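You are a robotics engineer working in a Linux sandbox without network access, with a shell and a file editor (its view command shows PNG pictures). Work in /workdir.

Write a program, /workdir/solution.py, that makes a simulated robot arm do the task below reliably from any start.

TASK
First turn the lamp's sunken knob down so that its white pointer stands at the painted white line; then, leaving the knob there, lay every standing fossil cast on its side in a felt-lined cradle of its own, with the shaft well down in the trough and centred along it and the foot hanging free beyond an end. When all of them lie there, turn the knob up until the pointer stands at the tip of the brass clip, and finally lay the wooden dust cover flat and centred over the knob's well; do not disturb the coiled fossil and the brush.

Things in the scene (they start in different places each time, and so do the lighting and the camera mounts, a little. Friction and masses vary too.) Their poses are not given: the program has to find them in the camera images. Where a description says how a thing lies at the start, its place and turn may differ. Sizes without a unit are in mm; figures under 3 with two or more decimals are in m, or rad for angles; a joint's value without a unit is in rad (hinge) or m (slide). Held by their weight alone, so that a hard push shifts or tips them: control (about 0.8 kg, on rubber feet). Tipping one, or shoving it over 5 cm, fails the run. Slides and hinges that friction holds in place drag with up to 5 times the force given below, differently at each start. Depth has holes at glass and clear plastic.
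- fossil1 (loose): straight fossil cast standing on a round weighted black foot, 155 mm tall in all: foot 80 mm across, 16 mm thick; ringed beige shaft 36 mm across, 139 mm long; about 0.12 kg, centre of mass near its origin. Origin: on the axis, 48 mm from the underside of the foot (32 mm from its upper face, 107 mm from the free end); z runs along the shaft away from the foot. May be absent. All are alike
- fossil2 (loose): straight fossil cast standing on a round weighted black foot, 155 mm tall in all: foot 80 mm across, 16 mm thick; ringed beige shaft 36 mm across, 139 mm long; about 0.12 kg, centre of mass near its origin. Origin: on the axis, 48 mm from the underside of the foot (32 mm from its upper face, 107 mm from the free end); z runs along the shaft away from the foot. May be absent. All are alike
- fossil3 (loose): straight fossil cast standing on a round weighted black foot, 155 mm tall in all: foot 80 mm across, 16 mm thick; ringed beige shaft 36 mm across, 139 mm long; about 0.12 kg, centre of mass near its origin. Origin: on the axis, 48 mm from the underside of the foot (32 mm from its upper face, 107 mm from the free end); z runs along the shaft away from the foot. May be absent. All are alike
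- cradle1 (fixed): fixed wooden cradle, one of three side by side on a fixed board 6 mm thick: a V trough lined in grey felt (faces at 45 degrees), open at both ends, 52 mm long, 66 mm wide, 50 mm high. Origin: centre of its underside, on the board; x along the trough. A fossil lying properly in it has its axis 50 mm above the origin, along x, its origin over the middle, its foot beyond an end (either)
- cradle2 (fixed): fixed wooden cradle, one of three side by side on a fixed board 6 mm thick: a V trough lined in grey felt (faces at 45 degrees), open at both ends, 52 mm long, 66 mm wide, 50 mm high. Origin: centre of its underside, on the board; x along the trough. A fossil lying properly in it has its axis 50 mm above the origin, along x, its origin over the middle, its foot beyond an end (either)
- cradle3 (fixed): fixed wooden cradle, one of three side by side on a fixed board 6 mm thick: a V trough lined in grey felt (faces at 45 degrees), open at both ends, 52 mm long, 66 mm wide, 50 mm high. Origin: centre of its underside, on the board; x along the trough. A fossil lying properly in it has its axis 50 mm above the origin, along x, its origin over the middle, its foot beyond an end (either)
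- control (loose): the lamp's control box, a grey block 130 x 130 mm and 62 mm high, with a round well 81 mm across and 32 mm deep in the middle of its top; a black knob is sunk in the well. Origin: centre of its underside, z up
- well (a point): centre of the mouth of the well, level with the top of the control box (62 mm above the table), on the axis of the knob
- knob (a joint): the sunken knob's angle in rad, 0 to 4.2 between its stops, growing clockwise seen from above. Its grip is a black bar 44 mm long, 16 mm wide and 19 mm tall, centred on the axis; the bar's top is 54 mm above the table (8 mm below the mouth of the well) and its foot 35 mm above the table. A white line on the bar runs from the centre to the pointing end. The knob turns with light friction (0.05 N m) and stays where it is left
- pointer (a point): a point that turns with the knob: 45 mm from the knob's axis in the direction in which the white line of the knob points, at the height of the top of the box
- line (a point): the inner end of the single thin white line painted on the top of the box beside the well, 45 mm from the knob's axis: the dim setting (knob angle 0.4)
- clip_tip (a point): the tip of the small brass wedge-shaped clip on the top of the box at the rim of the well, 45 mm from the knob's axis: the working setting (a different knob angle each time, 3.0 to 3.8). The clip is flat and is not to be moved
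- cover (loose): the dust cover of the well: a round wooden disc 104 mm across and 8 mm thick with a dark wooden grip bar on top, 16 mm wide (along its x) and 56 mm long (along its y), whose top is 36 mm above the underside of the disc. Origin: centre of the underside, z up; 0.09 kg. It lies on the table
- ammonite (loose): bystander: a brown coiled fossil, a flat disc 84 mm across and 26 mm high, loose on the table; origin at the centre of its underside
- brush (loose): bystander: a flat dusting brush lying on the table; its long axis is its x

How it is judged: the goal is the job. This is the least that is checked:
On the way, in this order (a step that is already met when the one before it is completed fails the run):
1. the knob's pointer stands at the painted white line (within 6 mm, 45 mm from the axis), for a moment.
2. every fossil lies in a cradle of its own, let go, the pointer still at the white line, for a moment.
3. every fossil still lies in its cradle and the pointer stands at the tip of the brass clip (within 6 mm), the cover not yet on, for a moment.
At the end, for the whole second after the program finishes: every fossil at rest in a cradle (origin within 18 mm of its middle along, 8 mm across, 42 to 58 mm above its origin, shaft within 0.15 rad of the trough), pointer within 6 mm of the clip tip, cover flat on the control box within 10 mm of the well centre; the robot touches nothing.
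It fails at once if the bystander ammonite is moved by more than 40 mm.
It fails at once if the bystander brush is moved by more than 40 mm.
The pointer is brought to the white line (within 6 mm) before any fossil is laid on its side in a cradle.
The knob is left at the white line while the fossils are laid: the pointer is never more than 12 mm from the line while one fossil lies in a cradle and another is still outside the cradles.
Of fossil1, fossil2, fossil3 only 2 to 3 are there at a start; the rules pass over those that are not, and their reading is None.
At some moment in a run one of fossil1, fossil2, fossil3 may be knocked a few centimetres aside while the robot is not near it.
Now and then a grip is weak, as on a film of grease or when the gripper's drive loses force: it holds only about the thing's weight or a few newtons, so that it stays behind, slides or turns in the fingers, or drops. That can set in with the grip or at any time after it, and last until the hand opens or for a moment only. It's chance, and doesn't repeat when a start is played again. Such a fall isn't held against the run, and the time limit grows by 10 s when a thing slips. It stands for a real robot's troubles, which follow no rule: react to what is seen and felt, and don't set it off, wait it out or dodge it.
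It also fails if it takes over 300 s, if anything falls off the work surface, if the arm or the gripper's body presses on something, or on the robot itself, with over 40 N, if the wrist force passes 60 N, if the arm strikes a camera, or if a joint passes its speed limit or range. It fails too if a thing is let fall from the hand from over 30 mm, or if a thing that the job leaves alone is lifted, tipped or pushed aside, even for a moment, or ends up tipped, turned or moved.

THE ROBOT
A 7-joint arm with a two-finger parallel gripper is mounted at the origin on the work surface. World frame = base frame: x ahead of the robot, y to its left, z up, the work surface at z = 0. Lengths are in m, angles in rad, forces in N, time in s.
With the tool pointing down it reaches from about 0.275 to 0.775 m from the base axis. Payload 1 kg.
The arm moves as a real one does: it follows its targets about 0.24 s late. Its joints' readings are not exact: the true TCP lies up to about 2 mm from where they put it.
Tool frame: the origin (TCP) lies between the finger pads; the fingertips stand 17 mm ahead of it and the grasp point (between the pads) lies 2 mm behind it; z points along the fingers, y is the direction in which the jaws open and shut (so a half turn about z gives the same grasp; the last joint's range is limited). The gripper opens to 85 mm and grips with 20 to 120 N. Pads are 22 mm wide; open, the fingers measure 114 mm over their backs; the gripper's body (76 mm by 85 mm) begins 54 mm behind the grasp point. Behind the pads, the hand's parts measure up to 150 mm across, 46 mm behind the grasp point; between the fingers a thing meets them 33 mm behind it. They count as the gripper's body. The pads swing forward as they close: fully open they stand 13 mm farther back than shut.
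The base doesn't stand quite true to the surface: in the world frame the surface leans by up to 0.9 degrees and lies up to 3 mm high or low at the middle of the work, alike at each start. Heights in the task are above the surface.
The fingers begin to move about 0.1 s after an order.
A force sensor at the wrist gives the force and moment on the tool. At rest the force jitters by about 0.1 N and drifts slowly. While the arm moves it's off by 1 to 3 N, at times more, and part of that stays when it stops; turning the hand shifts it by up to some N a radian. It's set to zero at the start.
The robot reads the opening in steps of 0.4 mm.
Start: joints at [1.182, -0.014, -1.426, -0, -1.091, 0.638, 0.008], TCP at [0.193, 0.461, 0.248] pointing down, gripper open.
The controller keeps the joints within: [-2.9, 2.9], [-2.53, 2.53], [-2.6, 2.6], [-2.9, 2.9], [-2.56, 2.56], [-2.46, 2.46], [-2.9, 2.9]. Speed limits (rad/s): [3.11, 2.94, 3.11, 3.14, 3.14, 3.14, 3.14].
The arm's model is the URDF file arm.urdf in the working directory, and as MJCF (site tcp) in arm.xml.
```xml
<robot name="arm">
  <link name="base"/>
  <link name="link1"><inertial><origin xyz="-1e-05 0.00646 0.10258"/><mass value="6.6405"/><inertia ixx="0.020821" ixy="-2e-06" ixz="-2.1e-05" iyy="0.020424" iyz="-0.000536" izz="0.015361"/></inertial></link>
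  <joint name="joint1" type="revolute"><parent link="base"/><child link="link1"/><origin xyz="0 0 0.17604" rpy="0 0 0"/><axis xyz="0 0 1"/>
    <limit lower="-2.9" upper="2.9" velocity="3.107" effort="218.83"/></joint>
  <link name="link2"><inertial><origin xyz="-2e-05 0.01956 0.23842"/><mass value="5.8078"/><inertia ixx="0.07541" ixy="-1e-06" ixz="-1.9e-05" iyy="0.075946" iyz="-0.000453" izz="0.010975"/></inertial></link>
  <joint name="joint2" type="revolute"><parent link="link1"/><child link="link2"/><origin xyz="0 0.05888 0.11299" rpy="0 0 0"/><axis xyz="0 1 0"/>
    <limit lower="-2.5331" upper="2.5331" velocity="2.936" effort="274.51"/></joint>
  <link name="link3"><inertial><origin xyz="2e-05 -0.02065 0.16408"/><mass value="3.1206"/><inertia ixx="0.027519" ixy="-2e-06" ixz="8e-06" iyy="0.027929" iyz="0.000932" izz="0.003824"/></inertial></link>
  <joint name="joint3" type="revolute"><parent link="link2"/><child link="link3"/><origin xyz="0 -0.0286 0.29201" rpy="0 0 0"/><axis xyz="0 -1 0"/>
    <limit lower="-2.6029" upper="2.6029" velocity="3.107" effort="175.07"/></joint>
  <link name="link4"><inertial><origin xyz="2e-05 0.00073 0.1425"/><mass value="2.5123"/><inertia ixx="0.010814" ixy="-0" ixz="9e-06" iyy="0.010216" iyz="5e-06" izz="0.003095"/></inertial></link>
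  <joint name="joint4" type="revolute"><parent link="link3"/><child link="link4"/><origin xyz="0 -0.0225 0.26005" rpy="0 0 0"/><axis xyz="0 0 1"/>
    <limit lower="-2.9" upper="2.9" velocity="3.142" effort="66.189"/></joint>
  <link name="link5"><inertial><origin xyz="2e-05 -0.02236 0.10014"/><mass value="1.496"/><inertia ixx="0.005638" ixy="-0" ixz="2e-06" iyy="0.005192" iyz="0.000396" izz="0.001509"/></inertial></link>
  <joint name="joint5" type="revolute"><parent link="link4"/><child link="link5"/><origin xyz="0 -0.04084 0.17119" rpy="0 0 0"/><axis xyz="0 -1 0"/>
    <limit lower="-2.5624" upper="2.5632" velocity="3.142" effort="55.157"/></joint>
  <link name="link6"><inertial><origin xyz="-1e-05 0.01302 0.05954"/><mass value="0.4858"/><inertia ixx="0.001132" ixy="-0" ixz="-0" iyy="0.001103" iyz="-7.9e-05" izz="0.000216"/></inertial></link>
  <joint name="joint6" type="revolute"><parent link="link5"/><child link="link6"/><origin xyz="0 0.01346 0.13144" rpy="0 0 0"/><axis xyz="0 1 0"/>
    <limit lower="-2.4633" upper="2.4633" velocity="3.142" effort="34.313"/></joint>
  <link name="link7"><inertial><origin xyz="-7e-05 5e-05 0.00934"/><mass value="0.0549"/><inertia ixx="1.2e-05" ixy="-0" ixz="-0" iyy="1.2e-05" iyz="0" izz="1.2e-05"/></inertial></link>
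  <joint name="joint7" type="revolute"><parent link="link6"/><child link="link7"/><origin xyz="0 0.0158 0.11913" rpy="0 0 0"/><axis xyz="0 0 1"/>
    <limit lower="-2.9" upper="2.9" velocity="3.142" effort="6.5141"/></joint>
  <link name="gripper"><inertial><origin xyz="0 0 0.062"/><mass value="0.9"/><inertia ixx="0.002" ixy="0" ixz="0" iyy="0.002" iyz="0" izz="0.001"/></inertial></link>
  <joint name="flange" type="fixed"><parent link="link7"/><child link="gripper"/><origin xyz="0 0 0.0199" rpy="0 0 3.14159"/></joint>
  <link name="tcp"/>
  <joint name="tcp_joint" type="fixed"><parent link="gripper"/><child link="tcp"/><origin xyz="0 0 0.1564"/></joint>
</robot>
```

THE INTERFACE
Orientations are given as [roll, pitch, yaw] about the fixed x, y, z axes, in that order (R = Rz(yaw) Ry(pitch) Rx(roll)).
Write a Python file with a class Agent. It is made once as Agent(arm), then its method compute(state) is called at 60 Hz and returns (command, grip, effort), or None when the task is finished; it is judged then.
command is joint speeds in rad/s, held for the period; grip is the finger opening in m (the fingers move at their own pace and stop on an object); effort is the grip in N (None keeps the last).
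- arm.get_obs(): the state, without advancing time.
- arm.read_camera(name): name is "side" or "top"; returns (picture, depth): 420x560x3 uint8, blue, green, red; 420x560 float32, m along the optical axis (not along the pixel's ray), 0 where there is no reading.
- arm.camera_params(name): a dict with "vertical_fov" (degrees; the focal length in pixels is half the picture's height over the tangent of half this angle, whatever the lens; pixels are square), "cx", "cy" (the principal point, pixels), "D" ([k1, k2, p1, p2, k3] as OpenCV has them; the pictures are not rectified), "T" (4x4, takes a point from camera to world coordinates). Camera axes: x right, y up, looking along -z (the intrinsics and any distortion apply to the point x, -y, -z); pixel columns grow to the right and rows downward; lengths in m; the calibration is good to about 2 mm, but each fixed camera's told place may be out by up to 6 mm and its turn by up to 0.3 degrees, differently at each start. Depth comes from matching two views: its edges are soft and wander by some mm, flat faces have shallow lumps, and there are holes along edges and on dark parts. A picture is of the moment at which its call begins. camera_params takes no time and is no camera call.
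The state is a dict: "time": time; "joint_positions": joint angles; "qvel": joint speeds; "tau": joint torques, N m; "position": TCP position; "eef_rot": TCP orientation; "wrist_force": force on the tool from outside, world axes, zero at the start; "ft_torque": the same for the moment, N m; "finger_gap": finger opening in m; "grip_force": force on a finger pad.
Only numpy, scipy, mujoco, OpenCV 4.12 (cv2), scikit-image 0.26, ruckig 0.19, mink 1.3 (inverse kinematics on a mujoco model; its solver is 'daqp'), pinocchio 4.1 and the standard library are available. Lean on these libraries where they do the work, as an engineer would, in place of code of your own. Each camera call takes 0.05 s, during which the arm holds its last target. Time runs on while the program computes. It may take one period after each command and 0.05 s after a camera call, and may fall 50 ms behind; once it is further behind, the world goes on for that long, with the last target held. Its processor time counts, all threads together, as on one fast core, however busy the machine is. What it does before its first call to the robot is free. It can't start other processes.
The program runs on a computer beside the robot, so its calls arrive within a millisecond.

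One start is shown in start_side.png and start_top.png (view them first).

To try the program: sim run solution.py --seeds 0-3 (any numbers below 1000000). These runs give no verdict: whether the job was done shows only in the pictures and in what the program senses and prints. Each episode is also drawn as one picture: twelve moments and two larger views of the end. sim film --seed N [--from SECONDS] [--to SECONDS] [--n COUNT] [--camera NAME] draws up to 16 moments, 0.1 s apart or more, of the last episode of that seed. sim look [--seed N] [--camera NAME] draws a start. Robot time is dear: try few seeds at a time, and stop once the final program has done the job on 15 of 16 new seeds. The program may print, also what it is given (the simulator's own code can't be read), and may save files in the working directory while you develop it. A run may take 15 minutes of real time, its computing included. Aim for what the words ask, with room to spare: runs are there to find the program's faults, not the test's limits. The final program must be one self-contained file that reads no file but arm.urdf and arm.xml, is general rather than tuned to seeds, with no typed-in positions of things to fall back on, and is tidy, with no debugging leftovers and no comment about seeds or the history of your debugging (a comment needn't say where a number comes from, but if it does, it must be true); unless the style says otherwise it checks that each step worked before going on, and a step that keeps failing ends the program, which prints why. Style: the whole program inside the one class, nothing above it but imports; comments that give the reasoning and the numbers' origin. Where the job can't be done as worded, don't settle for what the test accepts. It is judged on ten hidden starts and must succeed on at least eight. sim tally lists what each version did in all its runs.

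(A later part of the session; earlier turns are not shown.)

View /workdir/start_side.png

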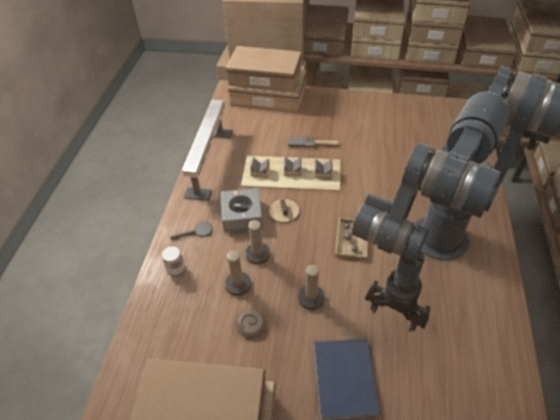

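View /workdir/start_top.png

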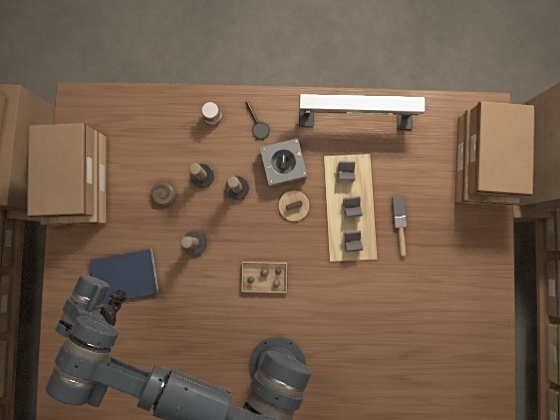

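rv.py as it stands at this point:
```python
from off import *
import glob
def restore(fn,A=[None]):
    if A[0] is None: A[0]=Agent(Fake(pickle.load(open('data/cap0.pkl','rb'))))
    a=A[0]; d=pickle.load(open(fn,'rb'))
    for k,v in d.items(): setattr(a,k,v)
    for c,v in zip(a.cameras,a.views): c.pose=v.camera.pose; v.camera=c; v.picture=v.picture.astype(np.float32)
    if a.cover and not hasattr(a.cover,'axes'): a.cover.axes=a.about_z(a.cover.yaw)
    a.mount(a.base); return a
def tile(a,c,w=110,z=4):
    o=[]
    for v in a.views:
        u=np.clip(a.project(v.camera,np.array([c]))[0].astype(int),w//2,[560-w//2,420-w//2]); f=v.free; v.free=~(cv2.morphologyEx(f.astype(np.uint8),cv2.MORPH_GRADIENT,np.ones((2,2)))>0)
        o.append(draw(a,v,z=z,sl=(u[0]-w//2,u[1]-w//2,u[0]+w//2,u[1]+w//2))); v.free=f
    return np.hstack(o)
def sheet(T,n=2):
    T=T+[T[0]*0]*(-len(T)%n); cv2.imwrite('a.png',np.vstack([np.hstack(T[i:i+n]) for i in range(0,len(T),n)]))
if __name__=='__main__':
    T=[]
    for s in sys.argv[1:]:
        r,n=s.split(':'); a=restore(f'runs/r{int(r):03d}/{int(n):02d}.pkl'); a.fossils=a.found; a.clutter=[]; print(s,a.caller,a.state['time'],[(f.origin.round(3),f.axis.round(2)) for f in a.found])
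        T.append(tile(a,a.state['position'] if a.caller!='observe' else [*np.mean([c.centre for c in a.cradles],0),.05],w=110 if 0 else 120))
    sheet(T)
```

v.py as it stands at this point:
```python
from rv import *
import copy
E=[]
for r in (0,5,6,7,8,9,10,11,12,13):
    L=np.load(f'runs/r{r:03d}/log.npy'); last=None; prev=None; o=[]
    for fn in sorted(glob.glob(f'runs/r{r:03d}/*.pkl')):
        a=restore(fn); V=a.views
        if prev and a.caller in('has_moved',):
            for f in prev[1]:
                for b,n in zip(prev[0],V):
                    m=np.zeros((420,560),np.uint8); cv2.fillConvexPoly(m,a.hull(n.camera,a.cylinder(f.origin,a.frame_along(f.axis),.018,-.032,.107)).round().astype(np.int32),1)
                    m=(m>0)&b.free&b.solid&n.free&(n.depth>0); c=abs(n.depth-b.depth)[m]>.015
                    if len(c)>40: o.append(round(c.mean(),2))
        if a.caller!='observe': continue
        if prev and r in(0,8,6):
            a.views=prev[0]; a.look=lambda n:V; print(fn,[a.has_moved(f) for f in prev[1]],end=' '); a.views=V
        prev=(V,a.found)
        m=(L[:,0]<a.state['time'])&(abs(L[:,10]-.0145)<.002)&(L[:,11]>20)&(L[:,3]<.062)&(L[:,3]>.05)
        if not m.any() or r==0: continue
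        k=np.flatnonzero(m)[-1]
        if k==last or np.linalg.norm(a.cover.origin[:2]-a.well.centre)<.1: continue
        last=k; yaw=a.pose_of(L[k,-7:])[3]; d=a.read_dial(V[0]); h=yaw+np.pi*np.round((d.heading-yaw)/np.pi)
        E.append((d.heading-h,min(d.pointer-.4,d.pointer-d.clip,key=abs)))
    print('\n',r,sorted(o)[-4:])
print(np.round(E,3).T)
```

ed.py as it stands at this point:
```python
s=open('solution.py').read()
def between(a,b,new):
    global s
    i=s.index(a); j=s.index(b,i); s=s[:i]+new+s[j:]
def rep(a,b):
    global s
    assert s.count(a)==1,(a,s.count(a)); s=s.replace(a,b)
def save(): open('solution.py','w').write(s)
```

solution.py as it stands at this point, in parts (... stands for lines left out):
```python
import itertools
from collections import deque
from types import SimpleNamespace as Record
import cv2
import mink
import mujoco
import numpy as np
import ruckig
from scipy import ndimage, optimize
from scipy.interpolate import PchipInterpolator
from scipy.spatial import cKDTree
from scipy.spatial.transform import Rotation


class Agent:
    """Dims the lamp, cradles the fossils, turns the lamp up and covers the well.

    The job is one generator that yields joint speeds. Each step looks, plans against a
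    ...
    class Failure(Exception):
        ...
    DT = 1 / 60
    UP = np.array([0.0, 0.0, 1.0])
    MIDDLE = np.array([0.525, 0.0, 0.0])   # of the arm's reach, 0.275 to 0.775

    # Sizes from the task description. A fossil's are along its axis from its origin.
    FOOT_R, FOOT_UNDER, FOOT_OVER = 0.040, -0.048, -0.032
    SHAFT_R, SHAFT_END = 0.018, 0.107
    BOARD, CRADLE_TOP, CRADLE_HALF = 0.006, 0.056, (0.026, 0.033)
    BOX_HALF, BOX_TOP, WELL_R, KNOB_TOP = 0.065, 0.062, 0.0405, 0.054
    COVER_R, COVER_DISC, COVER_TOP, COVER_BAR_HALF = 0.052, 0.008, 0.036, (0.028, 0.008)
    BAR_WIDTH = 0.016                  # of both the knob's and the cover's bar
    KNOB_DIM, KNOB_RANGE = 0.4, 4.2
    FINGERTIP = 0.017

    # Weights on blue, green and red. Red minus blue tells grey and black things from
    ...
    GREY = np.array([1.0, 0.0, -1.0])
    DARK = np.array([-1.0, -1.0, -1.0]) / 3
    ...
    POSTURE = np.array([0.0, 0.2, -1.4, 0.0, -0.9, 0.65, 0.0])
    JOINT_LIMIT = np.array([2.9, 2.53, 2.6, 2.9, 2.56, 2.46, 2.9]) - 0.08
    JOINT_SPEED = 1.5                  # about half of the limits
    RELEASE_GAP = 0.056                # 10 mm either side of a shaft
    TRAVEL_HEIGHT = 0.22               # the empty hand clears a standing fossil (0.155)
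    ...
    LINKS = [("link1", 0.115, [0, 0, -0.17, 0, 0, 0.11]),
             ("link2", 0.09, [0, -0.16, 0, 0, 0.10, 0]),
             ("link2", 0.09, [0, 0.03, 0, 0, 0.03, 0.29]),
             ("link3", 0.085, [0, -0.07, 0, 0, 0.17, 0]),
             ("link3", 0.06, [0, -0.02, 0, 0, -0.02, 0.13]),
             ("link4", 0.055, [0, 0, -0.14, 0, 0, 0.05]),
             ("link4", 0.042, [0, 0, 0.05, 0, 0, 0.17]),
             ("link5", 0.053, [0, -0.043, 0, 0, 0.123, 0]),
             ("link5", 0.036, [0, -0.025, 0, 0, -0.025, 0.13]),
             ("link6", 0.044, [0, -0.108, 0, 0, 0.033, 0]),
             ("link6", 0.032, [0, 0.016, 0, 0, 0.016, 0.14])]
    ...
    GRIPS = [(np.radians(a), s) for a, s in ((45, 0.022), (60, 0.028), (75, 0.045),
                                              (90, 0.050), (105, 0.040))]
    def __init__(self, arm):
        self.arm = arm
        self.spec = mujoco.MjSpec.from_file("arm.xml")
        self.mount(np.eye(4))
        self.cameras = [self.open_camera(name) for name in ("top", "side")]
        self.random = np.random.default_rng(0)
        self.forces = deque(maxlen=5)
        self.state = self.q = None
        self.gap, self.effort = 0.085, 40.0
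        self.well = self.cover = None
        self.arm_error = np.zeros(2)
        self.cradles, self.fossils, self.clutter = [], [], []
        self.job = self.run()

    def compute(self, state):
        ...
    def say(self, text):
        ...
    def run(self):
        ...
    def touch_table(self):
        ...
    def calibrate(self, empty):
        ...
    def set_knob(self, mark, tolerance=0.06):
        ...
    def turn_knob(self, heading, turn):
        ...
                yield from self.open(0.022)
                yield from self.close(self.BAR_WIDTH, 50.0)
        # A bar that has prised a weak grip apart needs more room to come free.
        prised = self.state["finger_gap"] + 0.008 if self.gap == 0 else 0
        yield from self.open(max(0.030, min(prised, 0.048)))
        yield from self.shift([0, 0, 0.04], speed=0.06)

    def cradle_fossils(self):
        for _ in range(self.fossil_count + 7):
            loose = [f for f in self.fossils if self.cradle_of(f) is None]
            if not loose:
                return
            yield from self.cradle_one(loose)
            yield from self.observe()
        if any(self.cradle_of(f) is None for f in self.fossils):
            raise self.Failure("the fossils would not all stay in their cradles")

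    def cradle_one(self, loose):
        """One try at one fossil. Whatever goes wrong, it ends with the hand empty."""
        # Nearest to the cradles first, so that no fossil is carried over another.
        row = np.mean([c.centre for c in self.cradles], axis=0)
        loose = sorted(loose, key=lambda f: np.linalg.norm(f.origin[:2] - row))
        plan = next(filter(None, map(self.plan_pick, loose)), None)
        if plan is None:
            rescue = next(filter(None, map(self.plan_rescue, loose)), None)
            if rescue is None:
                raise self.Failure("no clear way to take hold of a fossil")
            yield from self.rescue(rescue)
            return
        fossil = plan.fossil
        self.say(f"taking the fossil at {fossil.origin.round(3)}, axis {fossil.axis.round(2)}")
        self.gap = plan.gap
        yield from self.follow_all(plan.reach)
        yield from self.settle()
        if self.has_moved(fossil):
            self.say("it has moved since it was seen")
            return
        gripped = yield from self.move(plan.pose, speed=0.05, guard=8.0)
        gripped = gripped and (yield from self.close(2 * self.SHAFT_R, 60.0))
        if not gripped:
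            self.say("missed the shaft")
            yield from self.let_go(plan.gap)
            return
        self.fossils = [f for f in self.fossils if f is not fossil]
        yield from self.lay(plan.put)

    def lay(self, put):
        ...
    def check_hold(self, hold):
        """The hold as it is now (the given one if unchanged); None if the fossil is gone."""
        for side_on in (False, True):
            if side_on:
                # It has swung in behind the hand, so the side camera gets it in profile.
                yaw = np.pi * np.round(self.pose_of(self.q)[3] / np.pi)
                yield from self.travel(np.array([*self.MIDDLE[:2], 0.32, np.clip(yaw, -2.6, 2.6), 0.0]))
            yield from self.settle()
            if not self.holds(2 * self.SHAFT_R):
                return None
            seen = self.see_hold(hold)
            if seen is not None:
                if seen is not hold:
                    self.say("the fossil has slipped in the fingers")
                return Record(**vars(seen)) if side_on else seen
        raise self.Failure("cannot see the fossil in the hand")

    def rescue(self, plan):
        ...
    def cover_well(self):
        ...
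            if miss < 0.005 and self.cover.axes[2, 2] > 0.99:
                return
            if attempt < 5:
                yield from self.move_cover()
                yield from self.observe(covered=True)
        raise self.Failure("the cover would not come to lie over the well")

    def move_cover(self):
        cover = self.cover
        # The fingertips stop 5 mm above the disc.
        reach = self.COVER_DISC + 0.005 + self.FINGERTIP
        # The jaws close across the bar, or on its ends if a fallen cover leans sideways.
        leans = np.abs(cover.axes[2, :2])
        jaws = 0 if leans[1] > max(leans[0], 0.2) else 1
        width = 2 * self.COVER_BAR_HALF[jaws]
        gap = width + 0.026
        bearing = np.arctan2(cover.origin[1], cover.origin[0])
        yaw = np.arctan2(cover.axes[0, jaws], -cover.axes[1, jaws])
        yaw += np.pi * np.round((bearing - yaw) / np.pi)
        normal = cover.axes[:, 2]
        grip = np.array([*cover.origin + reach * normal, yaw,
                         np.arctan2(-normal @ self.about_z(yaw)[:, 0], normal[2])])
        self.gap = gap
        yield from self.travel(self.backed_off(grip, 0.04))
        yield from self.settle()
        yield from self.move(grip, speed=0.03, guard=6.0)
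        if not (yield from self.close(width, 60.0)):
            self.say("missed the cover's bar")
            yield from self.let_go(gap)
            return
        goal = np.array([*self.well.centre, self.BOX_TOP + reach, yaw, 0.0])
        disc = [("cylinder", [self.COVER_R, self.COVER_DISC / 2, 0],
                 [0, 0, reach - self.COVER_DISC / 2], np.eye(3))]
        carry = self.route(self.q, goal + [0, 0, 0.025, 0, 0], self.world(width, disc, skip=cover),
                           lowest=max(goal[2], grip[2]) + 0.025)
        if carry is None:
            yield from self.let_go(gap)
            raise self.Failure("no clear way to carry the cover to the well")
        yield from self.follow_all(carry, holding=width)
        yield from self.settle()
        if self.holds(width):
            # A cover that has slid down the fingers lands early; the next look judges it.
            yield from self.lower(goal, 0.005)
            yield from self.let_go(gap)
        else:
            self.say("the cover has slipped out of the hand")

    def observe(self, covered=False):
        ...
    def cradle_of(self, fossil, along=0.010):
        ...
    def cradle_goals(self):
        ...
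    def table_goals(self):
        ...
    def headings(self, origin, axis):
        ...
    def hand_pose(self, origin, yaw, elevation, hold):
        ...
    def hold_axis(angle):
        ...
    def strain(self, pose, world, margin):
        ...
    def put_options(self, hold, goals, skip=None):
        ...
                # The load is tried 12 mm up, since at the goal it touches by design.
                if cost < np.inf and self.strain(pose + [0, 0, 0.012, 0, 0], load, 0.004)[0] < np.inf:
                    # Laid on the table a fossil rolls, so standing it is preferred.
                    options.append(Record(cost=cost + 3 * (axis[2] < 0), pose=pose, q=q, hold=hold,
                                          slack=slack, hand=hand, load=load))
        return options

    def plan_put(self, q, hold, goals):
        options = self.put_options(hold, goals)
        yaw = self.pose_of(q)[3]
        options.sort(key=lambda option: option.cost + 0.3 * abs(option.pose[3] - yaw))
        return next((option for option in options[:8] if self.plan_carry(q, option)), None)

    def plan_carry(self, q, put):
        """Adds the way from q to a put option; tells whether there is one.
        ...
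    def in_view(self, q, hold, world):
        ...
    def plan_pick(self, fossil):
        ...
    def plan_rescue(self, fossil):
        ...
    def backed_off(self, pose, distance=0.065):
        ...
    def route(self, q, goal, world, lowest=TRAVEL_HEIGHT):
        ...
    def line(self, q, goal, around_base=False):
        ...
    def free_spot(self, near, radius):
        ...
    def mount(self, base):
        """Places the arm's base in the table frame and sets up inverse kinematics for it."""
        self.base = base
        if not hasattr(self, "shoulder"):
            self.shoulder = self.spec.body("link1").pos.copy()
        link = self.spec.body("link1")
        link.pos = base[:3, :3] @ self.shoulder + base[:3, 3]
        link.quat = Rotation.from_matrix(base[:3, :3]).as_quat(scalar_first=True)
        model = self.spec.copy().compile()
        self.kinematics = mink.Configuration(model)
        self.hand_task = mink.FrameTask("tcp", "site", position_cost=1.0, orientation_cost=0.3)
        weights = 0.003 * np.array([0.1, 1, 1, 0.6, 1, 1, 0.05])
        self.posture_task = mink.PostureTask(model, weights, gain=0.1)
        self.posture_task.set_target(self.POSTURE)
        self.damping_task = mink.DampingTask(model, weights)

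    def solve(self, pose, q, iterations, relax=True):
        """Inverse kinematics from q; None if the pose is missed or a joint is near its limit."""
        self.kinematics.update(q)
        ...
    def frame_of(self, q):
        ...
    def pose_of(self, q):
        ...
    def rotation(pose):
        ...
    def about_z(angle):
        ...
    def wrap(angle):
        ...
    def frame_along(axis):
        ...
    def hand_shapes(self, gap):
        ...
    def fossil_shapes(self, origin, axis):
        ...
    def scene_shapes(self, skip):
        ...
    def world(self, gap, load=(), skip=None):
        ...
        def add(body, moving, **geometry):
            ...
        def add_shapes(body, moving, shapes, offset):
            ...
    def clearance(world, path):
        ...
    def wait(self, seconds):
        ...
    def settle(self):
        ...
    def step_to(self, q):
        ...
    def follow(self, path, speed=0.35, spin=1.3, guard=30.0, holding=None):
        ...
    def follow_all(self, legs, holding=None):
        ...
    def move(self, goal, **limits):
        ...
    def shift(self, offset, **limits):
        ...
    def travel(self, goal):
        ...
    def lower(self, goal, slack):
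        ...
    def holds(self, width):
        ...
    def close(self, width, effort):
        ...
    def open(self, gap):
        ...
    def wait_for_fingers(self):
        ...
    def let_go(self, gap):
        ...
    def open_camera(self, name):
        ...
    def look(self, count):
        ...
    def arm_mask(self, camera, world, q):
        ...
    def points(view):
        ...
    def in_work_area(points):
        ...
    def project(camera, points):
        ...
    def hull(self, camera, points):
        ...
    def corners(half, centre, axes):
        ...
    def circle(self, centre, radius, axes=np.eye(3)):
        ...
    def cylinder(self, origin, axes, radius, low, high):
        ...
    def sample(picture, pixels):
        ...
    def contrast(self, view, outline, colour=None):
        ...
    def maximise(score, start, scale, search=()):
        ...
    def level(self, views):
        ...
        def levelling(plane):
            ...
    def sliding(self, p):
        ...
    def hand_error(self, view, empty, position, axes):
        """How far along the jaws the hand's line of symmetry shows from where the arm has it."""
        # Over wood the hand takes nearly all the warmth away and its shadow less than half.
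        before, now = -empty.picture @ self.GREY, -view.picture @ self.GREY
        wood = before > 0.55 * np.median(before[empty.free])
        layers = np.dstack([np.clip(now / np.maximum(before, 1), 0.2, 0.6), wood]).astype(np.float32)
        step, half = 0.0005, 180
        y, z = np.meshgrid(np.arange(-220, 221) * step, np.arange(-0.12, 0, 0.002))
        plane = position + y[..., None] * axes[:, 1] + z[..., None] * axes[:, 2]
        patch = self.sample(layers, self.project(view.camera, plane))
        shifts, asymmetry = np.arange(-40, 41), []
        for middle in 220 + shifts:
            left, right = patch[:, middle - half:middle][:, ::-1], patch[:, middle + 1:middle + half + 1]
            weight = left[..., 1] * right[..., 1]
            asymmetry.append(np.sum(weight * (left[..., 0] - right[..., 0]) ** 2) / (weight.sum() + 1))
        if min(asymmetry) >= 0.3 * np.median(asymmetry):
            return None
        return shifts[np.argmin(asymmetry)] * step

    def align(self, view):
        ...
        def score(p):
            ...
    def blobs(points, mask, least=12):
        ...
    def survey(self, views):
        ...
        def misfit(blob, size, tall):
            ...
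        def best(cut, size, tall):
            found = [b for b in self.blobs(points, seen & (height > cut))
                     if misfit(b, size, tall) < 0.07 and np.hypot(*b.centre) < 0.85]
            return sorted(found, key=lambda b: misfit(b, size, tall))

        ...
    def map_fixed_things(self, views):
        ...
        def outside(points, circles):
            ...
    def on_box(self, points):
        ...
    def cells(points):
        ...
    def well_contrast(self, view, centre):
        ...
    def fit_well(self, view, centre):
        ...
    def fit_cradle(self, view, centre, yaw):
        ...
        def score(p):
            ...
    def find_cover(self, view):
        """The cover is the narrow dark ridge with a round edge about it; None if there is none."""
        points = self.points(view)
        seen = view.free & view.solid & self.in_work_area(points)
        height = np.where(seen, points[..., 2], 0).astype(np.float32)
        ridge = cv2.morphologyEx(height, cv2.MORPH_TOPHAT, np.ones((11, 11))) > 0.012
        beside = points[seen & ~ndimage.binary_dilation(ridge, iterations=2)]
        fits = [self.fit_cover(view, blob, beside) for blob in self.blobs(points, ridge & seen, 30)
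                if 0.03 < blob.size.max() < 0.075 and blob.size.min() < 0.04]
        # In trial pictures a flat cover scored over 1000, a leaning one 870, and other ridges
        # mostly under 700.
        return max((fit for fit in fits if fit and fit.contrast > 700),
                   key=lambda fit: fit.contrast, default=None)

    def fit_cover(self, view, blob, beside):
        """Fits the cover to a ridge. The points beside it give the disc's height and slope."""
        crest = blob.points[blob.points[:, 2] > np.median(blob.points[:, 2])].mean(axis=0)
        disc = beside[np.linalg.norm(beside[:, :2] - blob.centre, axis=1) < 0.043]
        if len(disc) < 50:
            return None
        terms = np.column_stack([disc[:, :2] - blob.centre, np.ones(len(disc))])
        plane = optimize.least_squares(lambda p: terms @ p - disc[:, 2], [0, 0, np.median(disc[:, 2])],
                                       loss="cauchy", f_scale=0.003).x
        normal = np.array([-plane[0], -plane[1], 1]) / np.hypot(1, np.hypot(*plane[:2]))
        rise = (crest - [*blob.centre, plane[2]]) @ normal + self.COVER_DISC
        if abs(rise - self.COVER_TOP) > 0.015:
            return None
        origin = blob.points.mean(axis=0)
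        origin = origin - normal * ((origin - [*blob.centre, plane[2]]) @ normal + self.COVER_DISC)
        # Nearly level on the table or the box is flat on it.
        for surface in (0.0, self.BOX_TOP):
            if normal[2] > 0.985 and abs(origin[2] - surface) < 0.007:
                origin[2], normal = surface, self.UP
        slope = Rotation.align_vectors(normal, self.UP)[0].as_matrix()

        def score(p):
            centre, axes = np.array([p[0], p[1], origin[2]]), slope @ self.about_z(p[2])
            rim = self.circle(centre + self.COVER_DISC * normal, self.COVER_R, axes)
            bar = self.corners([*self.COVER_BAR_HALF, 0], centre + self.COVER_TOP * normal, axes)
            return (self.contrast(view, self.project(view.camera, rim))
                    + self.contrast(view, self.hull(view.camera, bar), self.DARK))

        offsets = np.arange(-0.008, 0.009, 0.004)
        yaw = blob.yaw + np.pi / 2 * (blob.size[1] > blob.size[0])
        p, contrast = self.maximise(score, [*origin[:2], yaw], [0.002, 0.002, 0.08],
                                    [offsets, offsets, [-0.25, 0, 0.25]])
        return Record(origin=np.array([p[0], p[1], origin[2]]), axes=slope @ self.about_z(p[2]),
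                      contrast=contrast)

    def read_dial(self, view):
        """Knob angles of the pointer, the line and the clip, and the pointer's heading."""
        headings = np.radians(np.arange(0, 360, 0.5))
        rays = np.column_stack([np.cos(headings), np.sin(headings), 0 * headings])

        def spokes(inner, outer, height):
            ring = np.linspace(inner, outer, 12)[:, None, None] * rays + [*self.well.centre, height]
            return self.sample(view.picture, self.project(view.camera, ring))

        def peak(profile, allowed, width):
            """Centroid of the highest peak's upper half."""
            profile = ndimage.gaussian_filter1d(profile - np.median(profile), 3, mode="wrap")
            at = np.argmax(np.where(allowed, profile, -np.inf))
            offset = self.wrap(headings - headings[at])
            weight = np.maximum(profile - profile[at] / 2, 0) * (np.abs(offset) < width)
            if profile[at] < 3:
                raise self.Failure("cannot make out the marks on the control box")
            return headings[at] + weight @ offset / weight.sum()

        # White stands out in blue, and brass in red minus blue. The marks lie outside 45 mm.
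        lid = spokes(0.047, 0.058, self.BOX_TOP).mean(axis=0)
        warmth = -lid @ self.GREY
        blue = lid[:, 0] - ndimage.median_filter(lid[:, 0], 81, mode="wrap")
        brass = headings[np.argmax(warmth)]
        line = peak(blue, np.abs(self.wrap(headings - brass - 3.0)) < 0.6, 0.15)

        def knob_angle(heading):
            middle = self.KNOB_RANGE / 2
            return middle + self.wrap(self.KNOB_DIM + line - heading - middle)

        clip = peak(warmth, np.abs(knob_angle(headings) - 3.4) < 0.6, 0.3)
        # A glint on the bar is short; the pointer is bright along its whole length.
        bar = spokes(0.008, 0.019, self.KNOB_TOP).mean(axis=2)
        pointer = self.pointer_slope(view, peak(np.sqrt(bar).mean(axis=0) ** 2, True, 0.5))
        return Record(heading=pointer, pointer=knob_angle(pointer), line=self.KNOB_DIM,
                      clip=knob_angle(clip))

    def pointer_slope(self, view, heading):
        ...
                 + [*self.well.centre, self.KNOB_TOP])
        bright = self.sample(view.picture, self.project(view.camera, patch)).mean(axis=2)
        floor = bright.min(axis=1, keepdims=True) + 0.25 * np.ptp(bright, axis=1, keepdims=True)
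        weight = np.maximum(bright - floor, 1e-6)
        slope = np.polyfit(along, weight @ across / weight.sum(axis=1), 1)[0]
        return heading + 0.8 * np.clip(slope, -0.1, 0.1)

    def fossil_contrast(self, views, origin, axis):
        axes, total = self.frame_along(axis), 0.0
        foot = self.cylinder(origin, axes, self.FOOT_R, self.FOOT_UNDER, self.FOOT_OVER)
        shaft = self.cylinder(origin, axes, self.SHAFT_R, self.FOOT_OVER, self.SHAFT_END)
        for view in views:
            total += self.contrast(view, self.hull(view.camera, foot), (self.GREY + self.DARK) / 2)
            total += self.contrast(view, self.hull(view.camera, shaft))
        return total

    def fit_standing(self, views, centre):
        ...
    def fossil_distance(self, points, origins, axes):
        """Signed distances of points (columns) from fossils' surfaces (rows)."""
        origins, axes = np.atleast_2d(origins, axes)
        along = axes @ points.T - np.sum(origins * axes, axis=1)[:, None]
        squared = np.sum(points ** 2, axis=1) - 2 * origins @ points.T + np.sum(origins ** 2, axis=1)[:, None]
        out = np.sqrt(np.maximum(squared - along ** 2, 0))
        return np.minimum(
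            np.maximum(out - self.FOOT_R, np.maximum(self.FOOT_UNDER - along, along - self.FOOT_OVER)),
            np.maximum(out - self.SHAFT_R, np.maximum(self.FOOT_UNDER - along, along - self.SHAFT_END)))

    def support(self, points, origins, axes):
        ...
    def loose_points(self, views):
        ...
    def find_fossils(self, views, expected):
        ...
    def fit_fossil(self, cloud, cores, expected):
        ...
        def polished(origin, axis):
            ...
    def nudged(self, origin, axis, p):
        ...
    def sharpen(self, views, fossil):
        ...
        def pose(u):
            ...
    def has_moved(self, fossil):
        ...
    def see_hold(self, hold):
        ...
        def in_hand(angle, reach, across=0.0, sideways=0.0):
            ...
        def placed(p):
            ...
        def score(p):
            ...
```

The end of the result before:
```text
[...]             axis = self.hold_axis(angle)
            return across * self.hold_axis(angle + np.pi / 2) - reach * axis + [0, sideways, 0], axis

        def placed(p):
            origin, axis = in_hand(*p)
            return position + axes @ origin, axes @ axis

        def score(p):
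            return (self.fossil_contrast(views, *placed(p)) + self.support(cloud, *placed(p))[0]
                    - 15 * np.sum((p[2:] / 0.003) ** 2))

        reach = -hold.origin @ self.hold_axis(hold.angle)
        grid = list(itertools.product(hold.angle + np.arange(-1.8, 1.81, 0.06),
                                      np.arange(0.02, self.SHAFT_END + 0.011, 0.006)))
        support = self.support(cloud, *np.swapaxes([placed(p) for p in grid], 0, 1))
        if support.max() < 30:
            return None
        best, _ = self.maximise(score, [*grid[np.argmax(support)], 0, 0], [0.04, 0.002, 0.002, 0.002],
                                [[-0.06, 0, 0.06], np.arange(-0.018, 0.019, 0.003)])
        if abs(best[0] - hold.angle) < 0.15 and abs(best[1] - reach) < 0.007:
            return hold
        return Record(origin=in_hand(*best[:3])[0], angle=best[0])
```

```bash
cd /workdir; cat > v.py <<'E'
from rv import *
R={0:[],1:[],2:[]}; dial=[]
for fn in sorted(glob.glob('data/cap*.pkl')):
    A,v=start(pickle.load(open(fn,'rb'))); t=v[0]; P=A.points(t); seen=t.free&(t.depth>0)&A.in_work_area(P)
    for k,(cut,size,tall,n) in enumerate(((.042,.13,.062,1),(.026,np.array([.052,.066]),.051,3),(.125,.036,.155,len(A.fossils)))):
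        m=sorted(np.abs(np.sort(b.size)-size).sum()+3*abs(b.top-tall) for b in A.blobs(P,seen&(P[...,2]>cut)) if np.hypot(*b.centre)<.85)+[1]
        R[k].append((m[n-1],m[n]))
for k in R: print(k,'worst true',np.sort(np.array(R[k])[:,0])[-4:].round(3),'best false',np.sort(np.array(R[k])[:,1])[:4].round(3))
E
python3 v.py; cat > e1.py <<'E'
import ed; from ed import between,rep
rep("    BOARD, CRADLE_TOP, CRADLE_HALF = 0.006, 0.056, (0.026, 0.033)\n","    CRADLE_TOP, CRADLE_HALF = 0.056, (0.026, 0.033)   # the top is also the shaft's axis\n")
rep('''        if not hasattr(self, "shoulder"):
            self.shoulder = self.spec.body("link1").pos.copy()
''',"")
between('        self.mount(np.eye(4))\n','        self.job = self.run()','''        self.shoulder = self.spec.body("link1").pos.copy()
        self.mount(np.eye(4))
        self.cameras = [self.open_camera(name) for name in ("top", "side")]
        self.random = np.random.default_rng(0)
        self.forces = deque(maxlen=5)
        self.state = None
        self.q = None                      # the joint target: the sum of the speeds sent
        self.gap, self.effort = 0.085, 40.0
        self.contact = None                # the hand's pose when a guard last stopped it
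        self.arm_error = np.zeros(2)       # true minus told hand position at the knob
        self.lookouts = self.views = None
        self.well = self.box_yaw = self.cover = None
        self.cradles, self.fossils, self.fossil_count = [], [], 0
        self.clutter, self.raised, self.relief = [], None, None
''')
rep("In trial pictures a flat cover scored over 1000, a leaning one 870, and other ridges\n        # mostly under 700.","Measured in sample pictures: a flat cover scores over 950, a leaning one about 870,\n        # and other ridges mostly under 700.")
between("    def cradle_fossils","    def cradle_one",'''    def cradle_fossils(self):
        for tries_left in reversed(range(self.fossil_count + 8)):
            loose = [f for f in self.fossils if self.cradle_of(f) is None]
            if not loose:
                break
            if not tries_left:
                raise self.Failure("the fossils would not all stay in their cradles")
            yield from self.cradle_one(loose)
            yield from self.observe()
        worst = max(np.linalg.norm(f.origin[:2] - self.cradle_of(f).centre) for f in self.fossils)
        self.say(f"all fossils lie in cradles, at most {1000 * worst:.1f} mm off centre")

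''')
rep("""        squared = np.sum(points ** 2, axis=1) - 2 * origins @ points.T + np.sum(origins ** 2, axis=1)[:, None]
        out = np.sqrt(np.maximum(squared - along ** 2, 0))
""","""        out = np.sqrt(np.maximum(cdist(origins, points, "sqeuclidean") - along ** 2, 0))
""")
rep("from scipy.spatial.transform","from scipy.spatial.distance import cdist\nfrom scipy.spatial.transform")
rep("        crest = blob.points[blob.points[:, 2] > np.median(blob.points[:, 2])].mean(axis=0)\n","        crest = blob.points[blob.points[:, 2] >= np.median(blob.points[:, 2])].mean(axis=0)\n")
rep("    def plan_put(self, q, hold, goals):\n",'    def plan_put(self, q, hold, goals):\n        """The best reachable put option for a fossil that is already held, or None."""\n')
rep("    def fossil_contrast(self, views, origin, axis):\n",'    def fossil_contrast(self, views, origin, axis):\n        """How well the outlines of the black foot and of the shaft lie on colour edges."""\n')
rep("    def move_cover(self):\n",'    def move_cover(self):\n        """One try at bringing the cover over the well."""\n')
rep("        step, half = 0.0005, 180\n","        # The patch takes in the hand's 150 mm width and 20 mm of search to either side.\n        step, half = 0.0005, 180\n")
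rep("        brass = headings[np.argmax(warmth)]\n","        # The clip is 2.6 to 3.4 rad clockwise of the line.\n        brass = headings[np.argmax(warmth)]\n")
rep("                return Record(**vars(seen)) if side_on else seen","                # Away from the planned spot even an unchanged hold needs a new plan.\n                return Record(**vars(seen)) if side_on else seen")
ed.save()
E
python3 e1.py; python3 -m pyflakes solution.py 2>&1 | head; awk 'length>110' solution.py
```

```text
0 worst true [0.025 0.025 0.026 0.029] best false [0.166 0.199 0.202 0.203]
1 worst true [0.03  0.031 0.031 0.032] best false [0.068 0.074 0.076 0.077]
2 worst true [0.033 0.034 0.036 0.045] best false [0.691 1.    1.    1.   ]
```

```bash
cd /workdir; python3 - <<'E'
import ed; from ed import rep
rep("if misfit(b, size, tall) < 0.07 and","if misfit(b, size, tall) < 0.1 and")
ed.save()
E
python3 off.py | cut -c1-60 | tail -3; time sim run solution.py --seeds 200-207
```

```text
13 t 0.84 0.58 ptr 2.086 clip 3.288 line-box 0.166 cover 112
14 t 0.76 0.36 ptr 2.039 clip 3.038 line-box 0.169 cover 109
15 t 0.66 0.54 ptr 2.450 clip 3.595 line-box 0.160 cover 120
seed 200: ran (135.11 s, 3.88 s of it while the program computed)
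  peaks (forces smoothed over 0.04 s; joint_speed as a share of its limit): {'wrist_N': 20.73, 'joint_speed': 0.46}
  printed:
    [  8.4 s] table felt -2.6 mm from where it was seen
    [ 24.1 s] top camera was 10.7 mm out, misfit 0.7 mm
    [ 24.1 s] 2 fossils, well at [0.611 0.005]
    [ 24.1 s] pointer is 75.8 mm from the line
    [ 41.7 s] pointer is 0.9 mm from the line
    [ 41.7 s] taking the fossil at [0.479 0.229 0.048], axis [0. 0. 1.]
    [ 54.4 s] the fossil has slipped in the fingers
    [ 68.8 s] taking the fossil at [0.329 0.345 0.048], axis [0. 0. 1.]
    [ 93.3 s] all fossils lie in cradles, at most 4.6 mm off centre
    [ 93.3 s] pointer is 0.9 mm from the line
    [ 93.3 s] pointer is 145.7 mm from the clip
    [113.2 s] pointer is 0.6 mm from the clip
    [113.2 s] cover is 188.5 mm from its place
    [133.1 s] cover is 1.0 mm from its place
    [133.1 s] done
seed 201: ran (135.15 s, 4.07 s of it while the program computed)
  peaks (forces smoothed over 0.04 s; joint_speed as a share of its limit): {'wrist_N': 21.74, 'joint_speed': 0.46}
  printed:
    [  8.8 s] table felt -4.3 mm from where it was seen
    [ 24.6 s] top camera was 2.1 mm out, misfit 1.2 mm
    [ 24.6 s] 2 fossils, well at [ 0.657 -0.083]
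    [ 24.6 s] pointer is 86.7 mm from the line
    [ 42.5 s] pointer is 1.2 mm from the line
    [ 42.5 s] taking the fossil at [0.619 0.081 0.048], axis [0. 0. 1.]
    [ 67.9 s] taking the fossil at [0.565 0.345 0.048], axis [0. 0. 1.]
    [ 92.9 s] all fossils lie in cradles, at most 3.2 mm off centre
    [ 92.9 s] pointer is 1.2 mm from the line
    [ 92.9 s] pointer is 122.4 mm from the clip
    [112.6 s] pointer is 0.8 mm from the clip
    [112.6 s] cover is 184.4 mm from its place
    [133.2 s] cover is 1.4 mm from its place
    [133.2 s] done
seed 202: ran (132.98 s, 4.35 s of it while the program computed)
  peaks (forces smoothed over 0.04 s; joint_speed as a share of its limit): {'wrist_N': 17.26, 'joint_speed': 0.46}
  printed:
    [  8.5 s] table felt -2.8 mm from where it was seen
    [ 24.3 s] top camera was 4.8 mm out, misfit 0.8 mm
    [ 24.3 s] 2 fossils, well at [0.666 0.169]
    [ 24.3 s] pointer is 85.4 mm from the line
    [ 41.7 s] pointer is 0.1 mm from the line
    [ 41.7 s] taking the fossil at [0.496 0.226 0.048], axis [0. 0. 1.]
    [ 67.3 s] taking the fossil at [0.621 0.39  0.048], axis [0. 0. 1.]
    [ 91.9 s] all fossils lie in cradles, at most 1.6 mm off centre
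    [ 91.9 s] pointer is 0.1 mm from the line
    [ 91.9 s] pointer is 121.2 mm from the clip
    [111.0 s] pointer is 0.7 mm from the clip
    [111.0 s] cover is 215.9 mm from its place
    [130.9 s] cover is 2.1 mm from its place
    [130.9 s] done
seed 203: ran (136.26 s, 4.51 s of it while the program computed)
  peaks (forces smoothed over 0.04 s; joint_speed as a share of its limit): {'wrist_N': 23.58, 'joint_speed': 0.46}
  printed:
    [  8.6 s] table felt -3.6 mm from where it was seen
    [ 24.3 s] top camera was 8.1 mm out, misfit 1.3 mm
    [ 24.3 s] 2 fossils, well at [0.67  0.024]
    [ 24.3 s] pointer is 77.5 mm from the line
    [ 41.7 s] pointer is 0.6 mm from the line
    [ 41.7 s] taking the fossil at [0.415 0.158 0.048], axis [0. 0. 1.]
    [ 67.0 s] taking the fossil at [0.569 0.265 0.048], axis [0. 0. 1.]
    [ 92.6 s] all fossils lie in cradles, at most 3.6 mm off centre
    [ 92.6 s] pointer is 0.7 mm from the line
    [ 92.6 s] pointer is 150.2 mm from the clip
    [112.9 s] pointer is 1.5 mm from the clip
    [112.9 s] cover is 241.7 mm from its place
    [134.1 s] cover is 1.4 mm from its place
    [134.1 s] done
seed 204: ran (159.87 s, 5.62 s of it while the program computed)
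  peaks (forces smoothed over 0.04 s; joint_speed as a share of its limit): {'wrist_N': 16.68, 'joint_speed': 0.46}
  printed:
    [  8.8 s] table felt -4.1 mm from where it was seen
    [ 24.5 s] top camera was 8.2 mm out, misfit 1.6 mm
    [ 24.5 s] 3 fossils, well at [ 0.564 -0.012]
    [ 24.5 s] pointer is 97.1 mm from the line
    [ 42.2 s] pointer is 0.7 mm from the line
    [ 42.2 s] taking the fossil at [0.361 0.242 0.048], axis [0. 0. 1.]
    [ 67.5 s] taking the fossil at [0.614 0.258 0.048], axis [0. 0. 1.]
    [ 92.0 s] taking the fossil at [0.545 0.303 0.048], axis [0. 0. 1.]
    [118.7 s] all fossils lie in cradles, at most 6.9 mm off centre
    [118.7 s] pointer is 0.4 mm from the line
    [118.7 s] pointer is 121.9 mm from the clip
    [137.9 s] pointer is 2.2 mm from the clip
    [137.9 s] cover is 183.6 mm from its place
    [157.8 s] cover is 1.5 mm from its place
    [157.8 s] done
seed 205: ran (159.11 s, 5.46 s of it while the program computed)
  peaks (forces smoothed over 0.04 s; joint_speed as a share of its limit): {'wrist_N': 24.23, 'joint_speed': 0.46}
  printed:
    [  8.4 s] table felt -2.9 mm from where it was seen
    [ 24.1 s] top camera was 0.8 mm out, misfit 0.9 mm
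    [ 24.1 s] 3 fossils, well at [0.605 0.07 ]
    [ 24.1 s] pointer is 86.2 mm from the line
    [ 41.6 s] pointer is 1.2 mm from the line
    [ 41.6 s] taking the fossil at [0.676 0.217 0.048], axis [0. 0. 1.]
    [ 66.7 s] taking the fossil at [0.415 0.315 0.048], axis [0. 0. 1.]
    [ 91.4 s] taking the fossil at [0.47  0.434 0.048], axis [0. 0. 1.]
    [117.3 s] all fossils lie in cradles, at most 4.4 mm off centre
    [117.3 s] pointer is 1.2 mm from the line
    [117.3 s] pointer is 118.8 mm from the clip
    [136.3 s] pointer is 0.2 mm from the clip
    [136.3 s] cover is 179.7 mm from its place
    [157.0 s] cover is 1.5 mm from its place
    [157.0 s] done
seed 206: ran (159.15 s, 5.47 s of it while the program computed)
  peaks (forces smoothed over 0.04 s; joint_speed as a share of its limit): {'wrist_N': 19.78, 'joint_speed': 0.46}
  printed:
    [  8.2 s] table felt -4.0 mm from where it was seen
    [ 23.9 s] top camera was 4.0 mm out, misfit 1.1 mm
    [ 23.9 s] 3 fossils, well at [0.589 0.074]
    [ 23.9 s] pointer is 89.7 mm from the line
    [ 41.2 s] pointer is 0.8 mm from the line
    [ 41.2 s] taking the fossil at [0.571 0.281 0.048], axis [0. 0. 1.]
    [ 66.5 s] taking the fossil at [0.353 0.312 0.048], axis [0. 0. 1.]
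    [ 91.7 s] taking the fossil at [0.571 0.409 0.048], axis [0. 0. 1.]
    [117.0 s] all fossils lie in cradles, at most 6.2 mm off centre
    [117.0 s] pointer is 0.7 mm from the line
    [117.0 s] pointer is 146.4 mm from the clip
    [137.2 s] pointer is 0.6 mm from the clip
    [137.2 s] cover is 186.8 mm from its place
    [157.0 s] cover is 1.5 mm from its place
    [157.0 s] done
seed 207: ran (158.99 s, 5.69 s of it while the program computed)
  peaks (forces smoothed over 0.04 s; joint_speed as a share of its limit): {'wrist_N': 20.63, 'joint_speed': 0.46}
  printed:
    [  8.8 s] table felt -4.2 mm from where it was seen
    [ 24.6 s] top camera was 8.4 mm out, misfit 0.8 mm
    [ 24.6 s] 3 fossils, well at [ 0.65  -0.038]
    [ 24.6 s] pointer is 77.1 mm from the line
    [ 42.5 s] pointer is 0.7 mm from the line
    [ 42.5 s] taking the fossil at [0.554 0.143 0.048], axis [0. 0. 1.]
    [ 68.0 s] taking the fossil at [0.392 0.255 0.048], axis [0. 0. 1.]
    [ 92.8 s] taking the fossil at [0.584 0.393 0.048], axis [0. 0. 1.]
    [116.2 s] all fossils lie in cradles, at most 8.5 mm off centre
    [116.2 s] pointer is 0.5 mm from the line
    [116.2 s] pointer is 132.3 mm from the clip
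    [135.9 s] pointer is 0.0 mm from the clip
    [135.9 s] cover is 205.2 mm from its place
    [156.8 s] cover is 1.9 mm from its place
    [156.8 s] done
seed 200 drawn, picture: /workdir/pics/film_89_200.png
seed 201 drawn, picture: /workdir/pics/film_89_201.png
seed 202 drawn, picture: /workdir/pics/film_89_202.png
seed 203 drawn, picture: /workdir/pics/film_89_203.png
seed 204 drawn, picture: /workdir/pics/film_89_204.png
seed 205 drawn, picture: /workdir/pics/film_89_205.png
seed 206 drawn, picture: /workdir/pics/film_89_206.png
seed 207 drawn, picture: /workdir/pics/film_89_207.png
8 run

real	5m33.766s
user	0m0.027s
sys	0m0.011s
```

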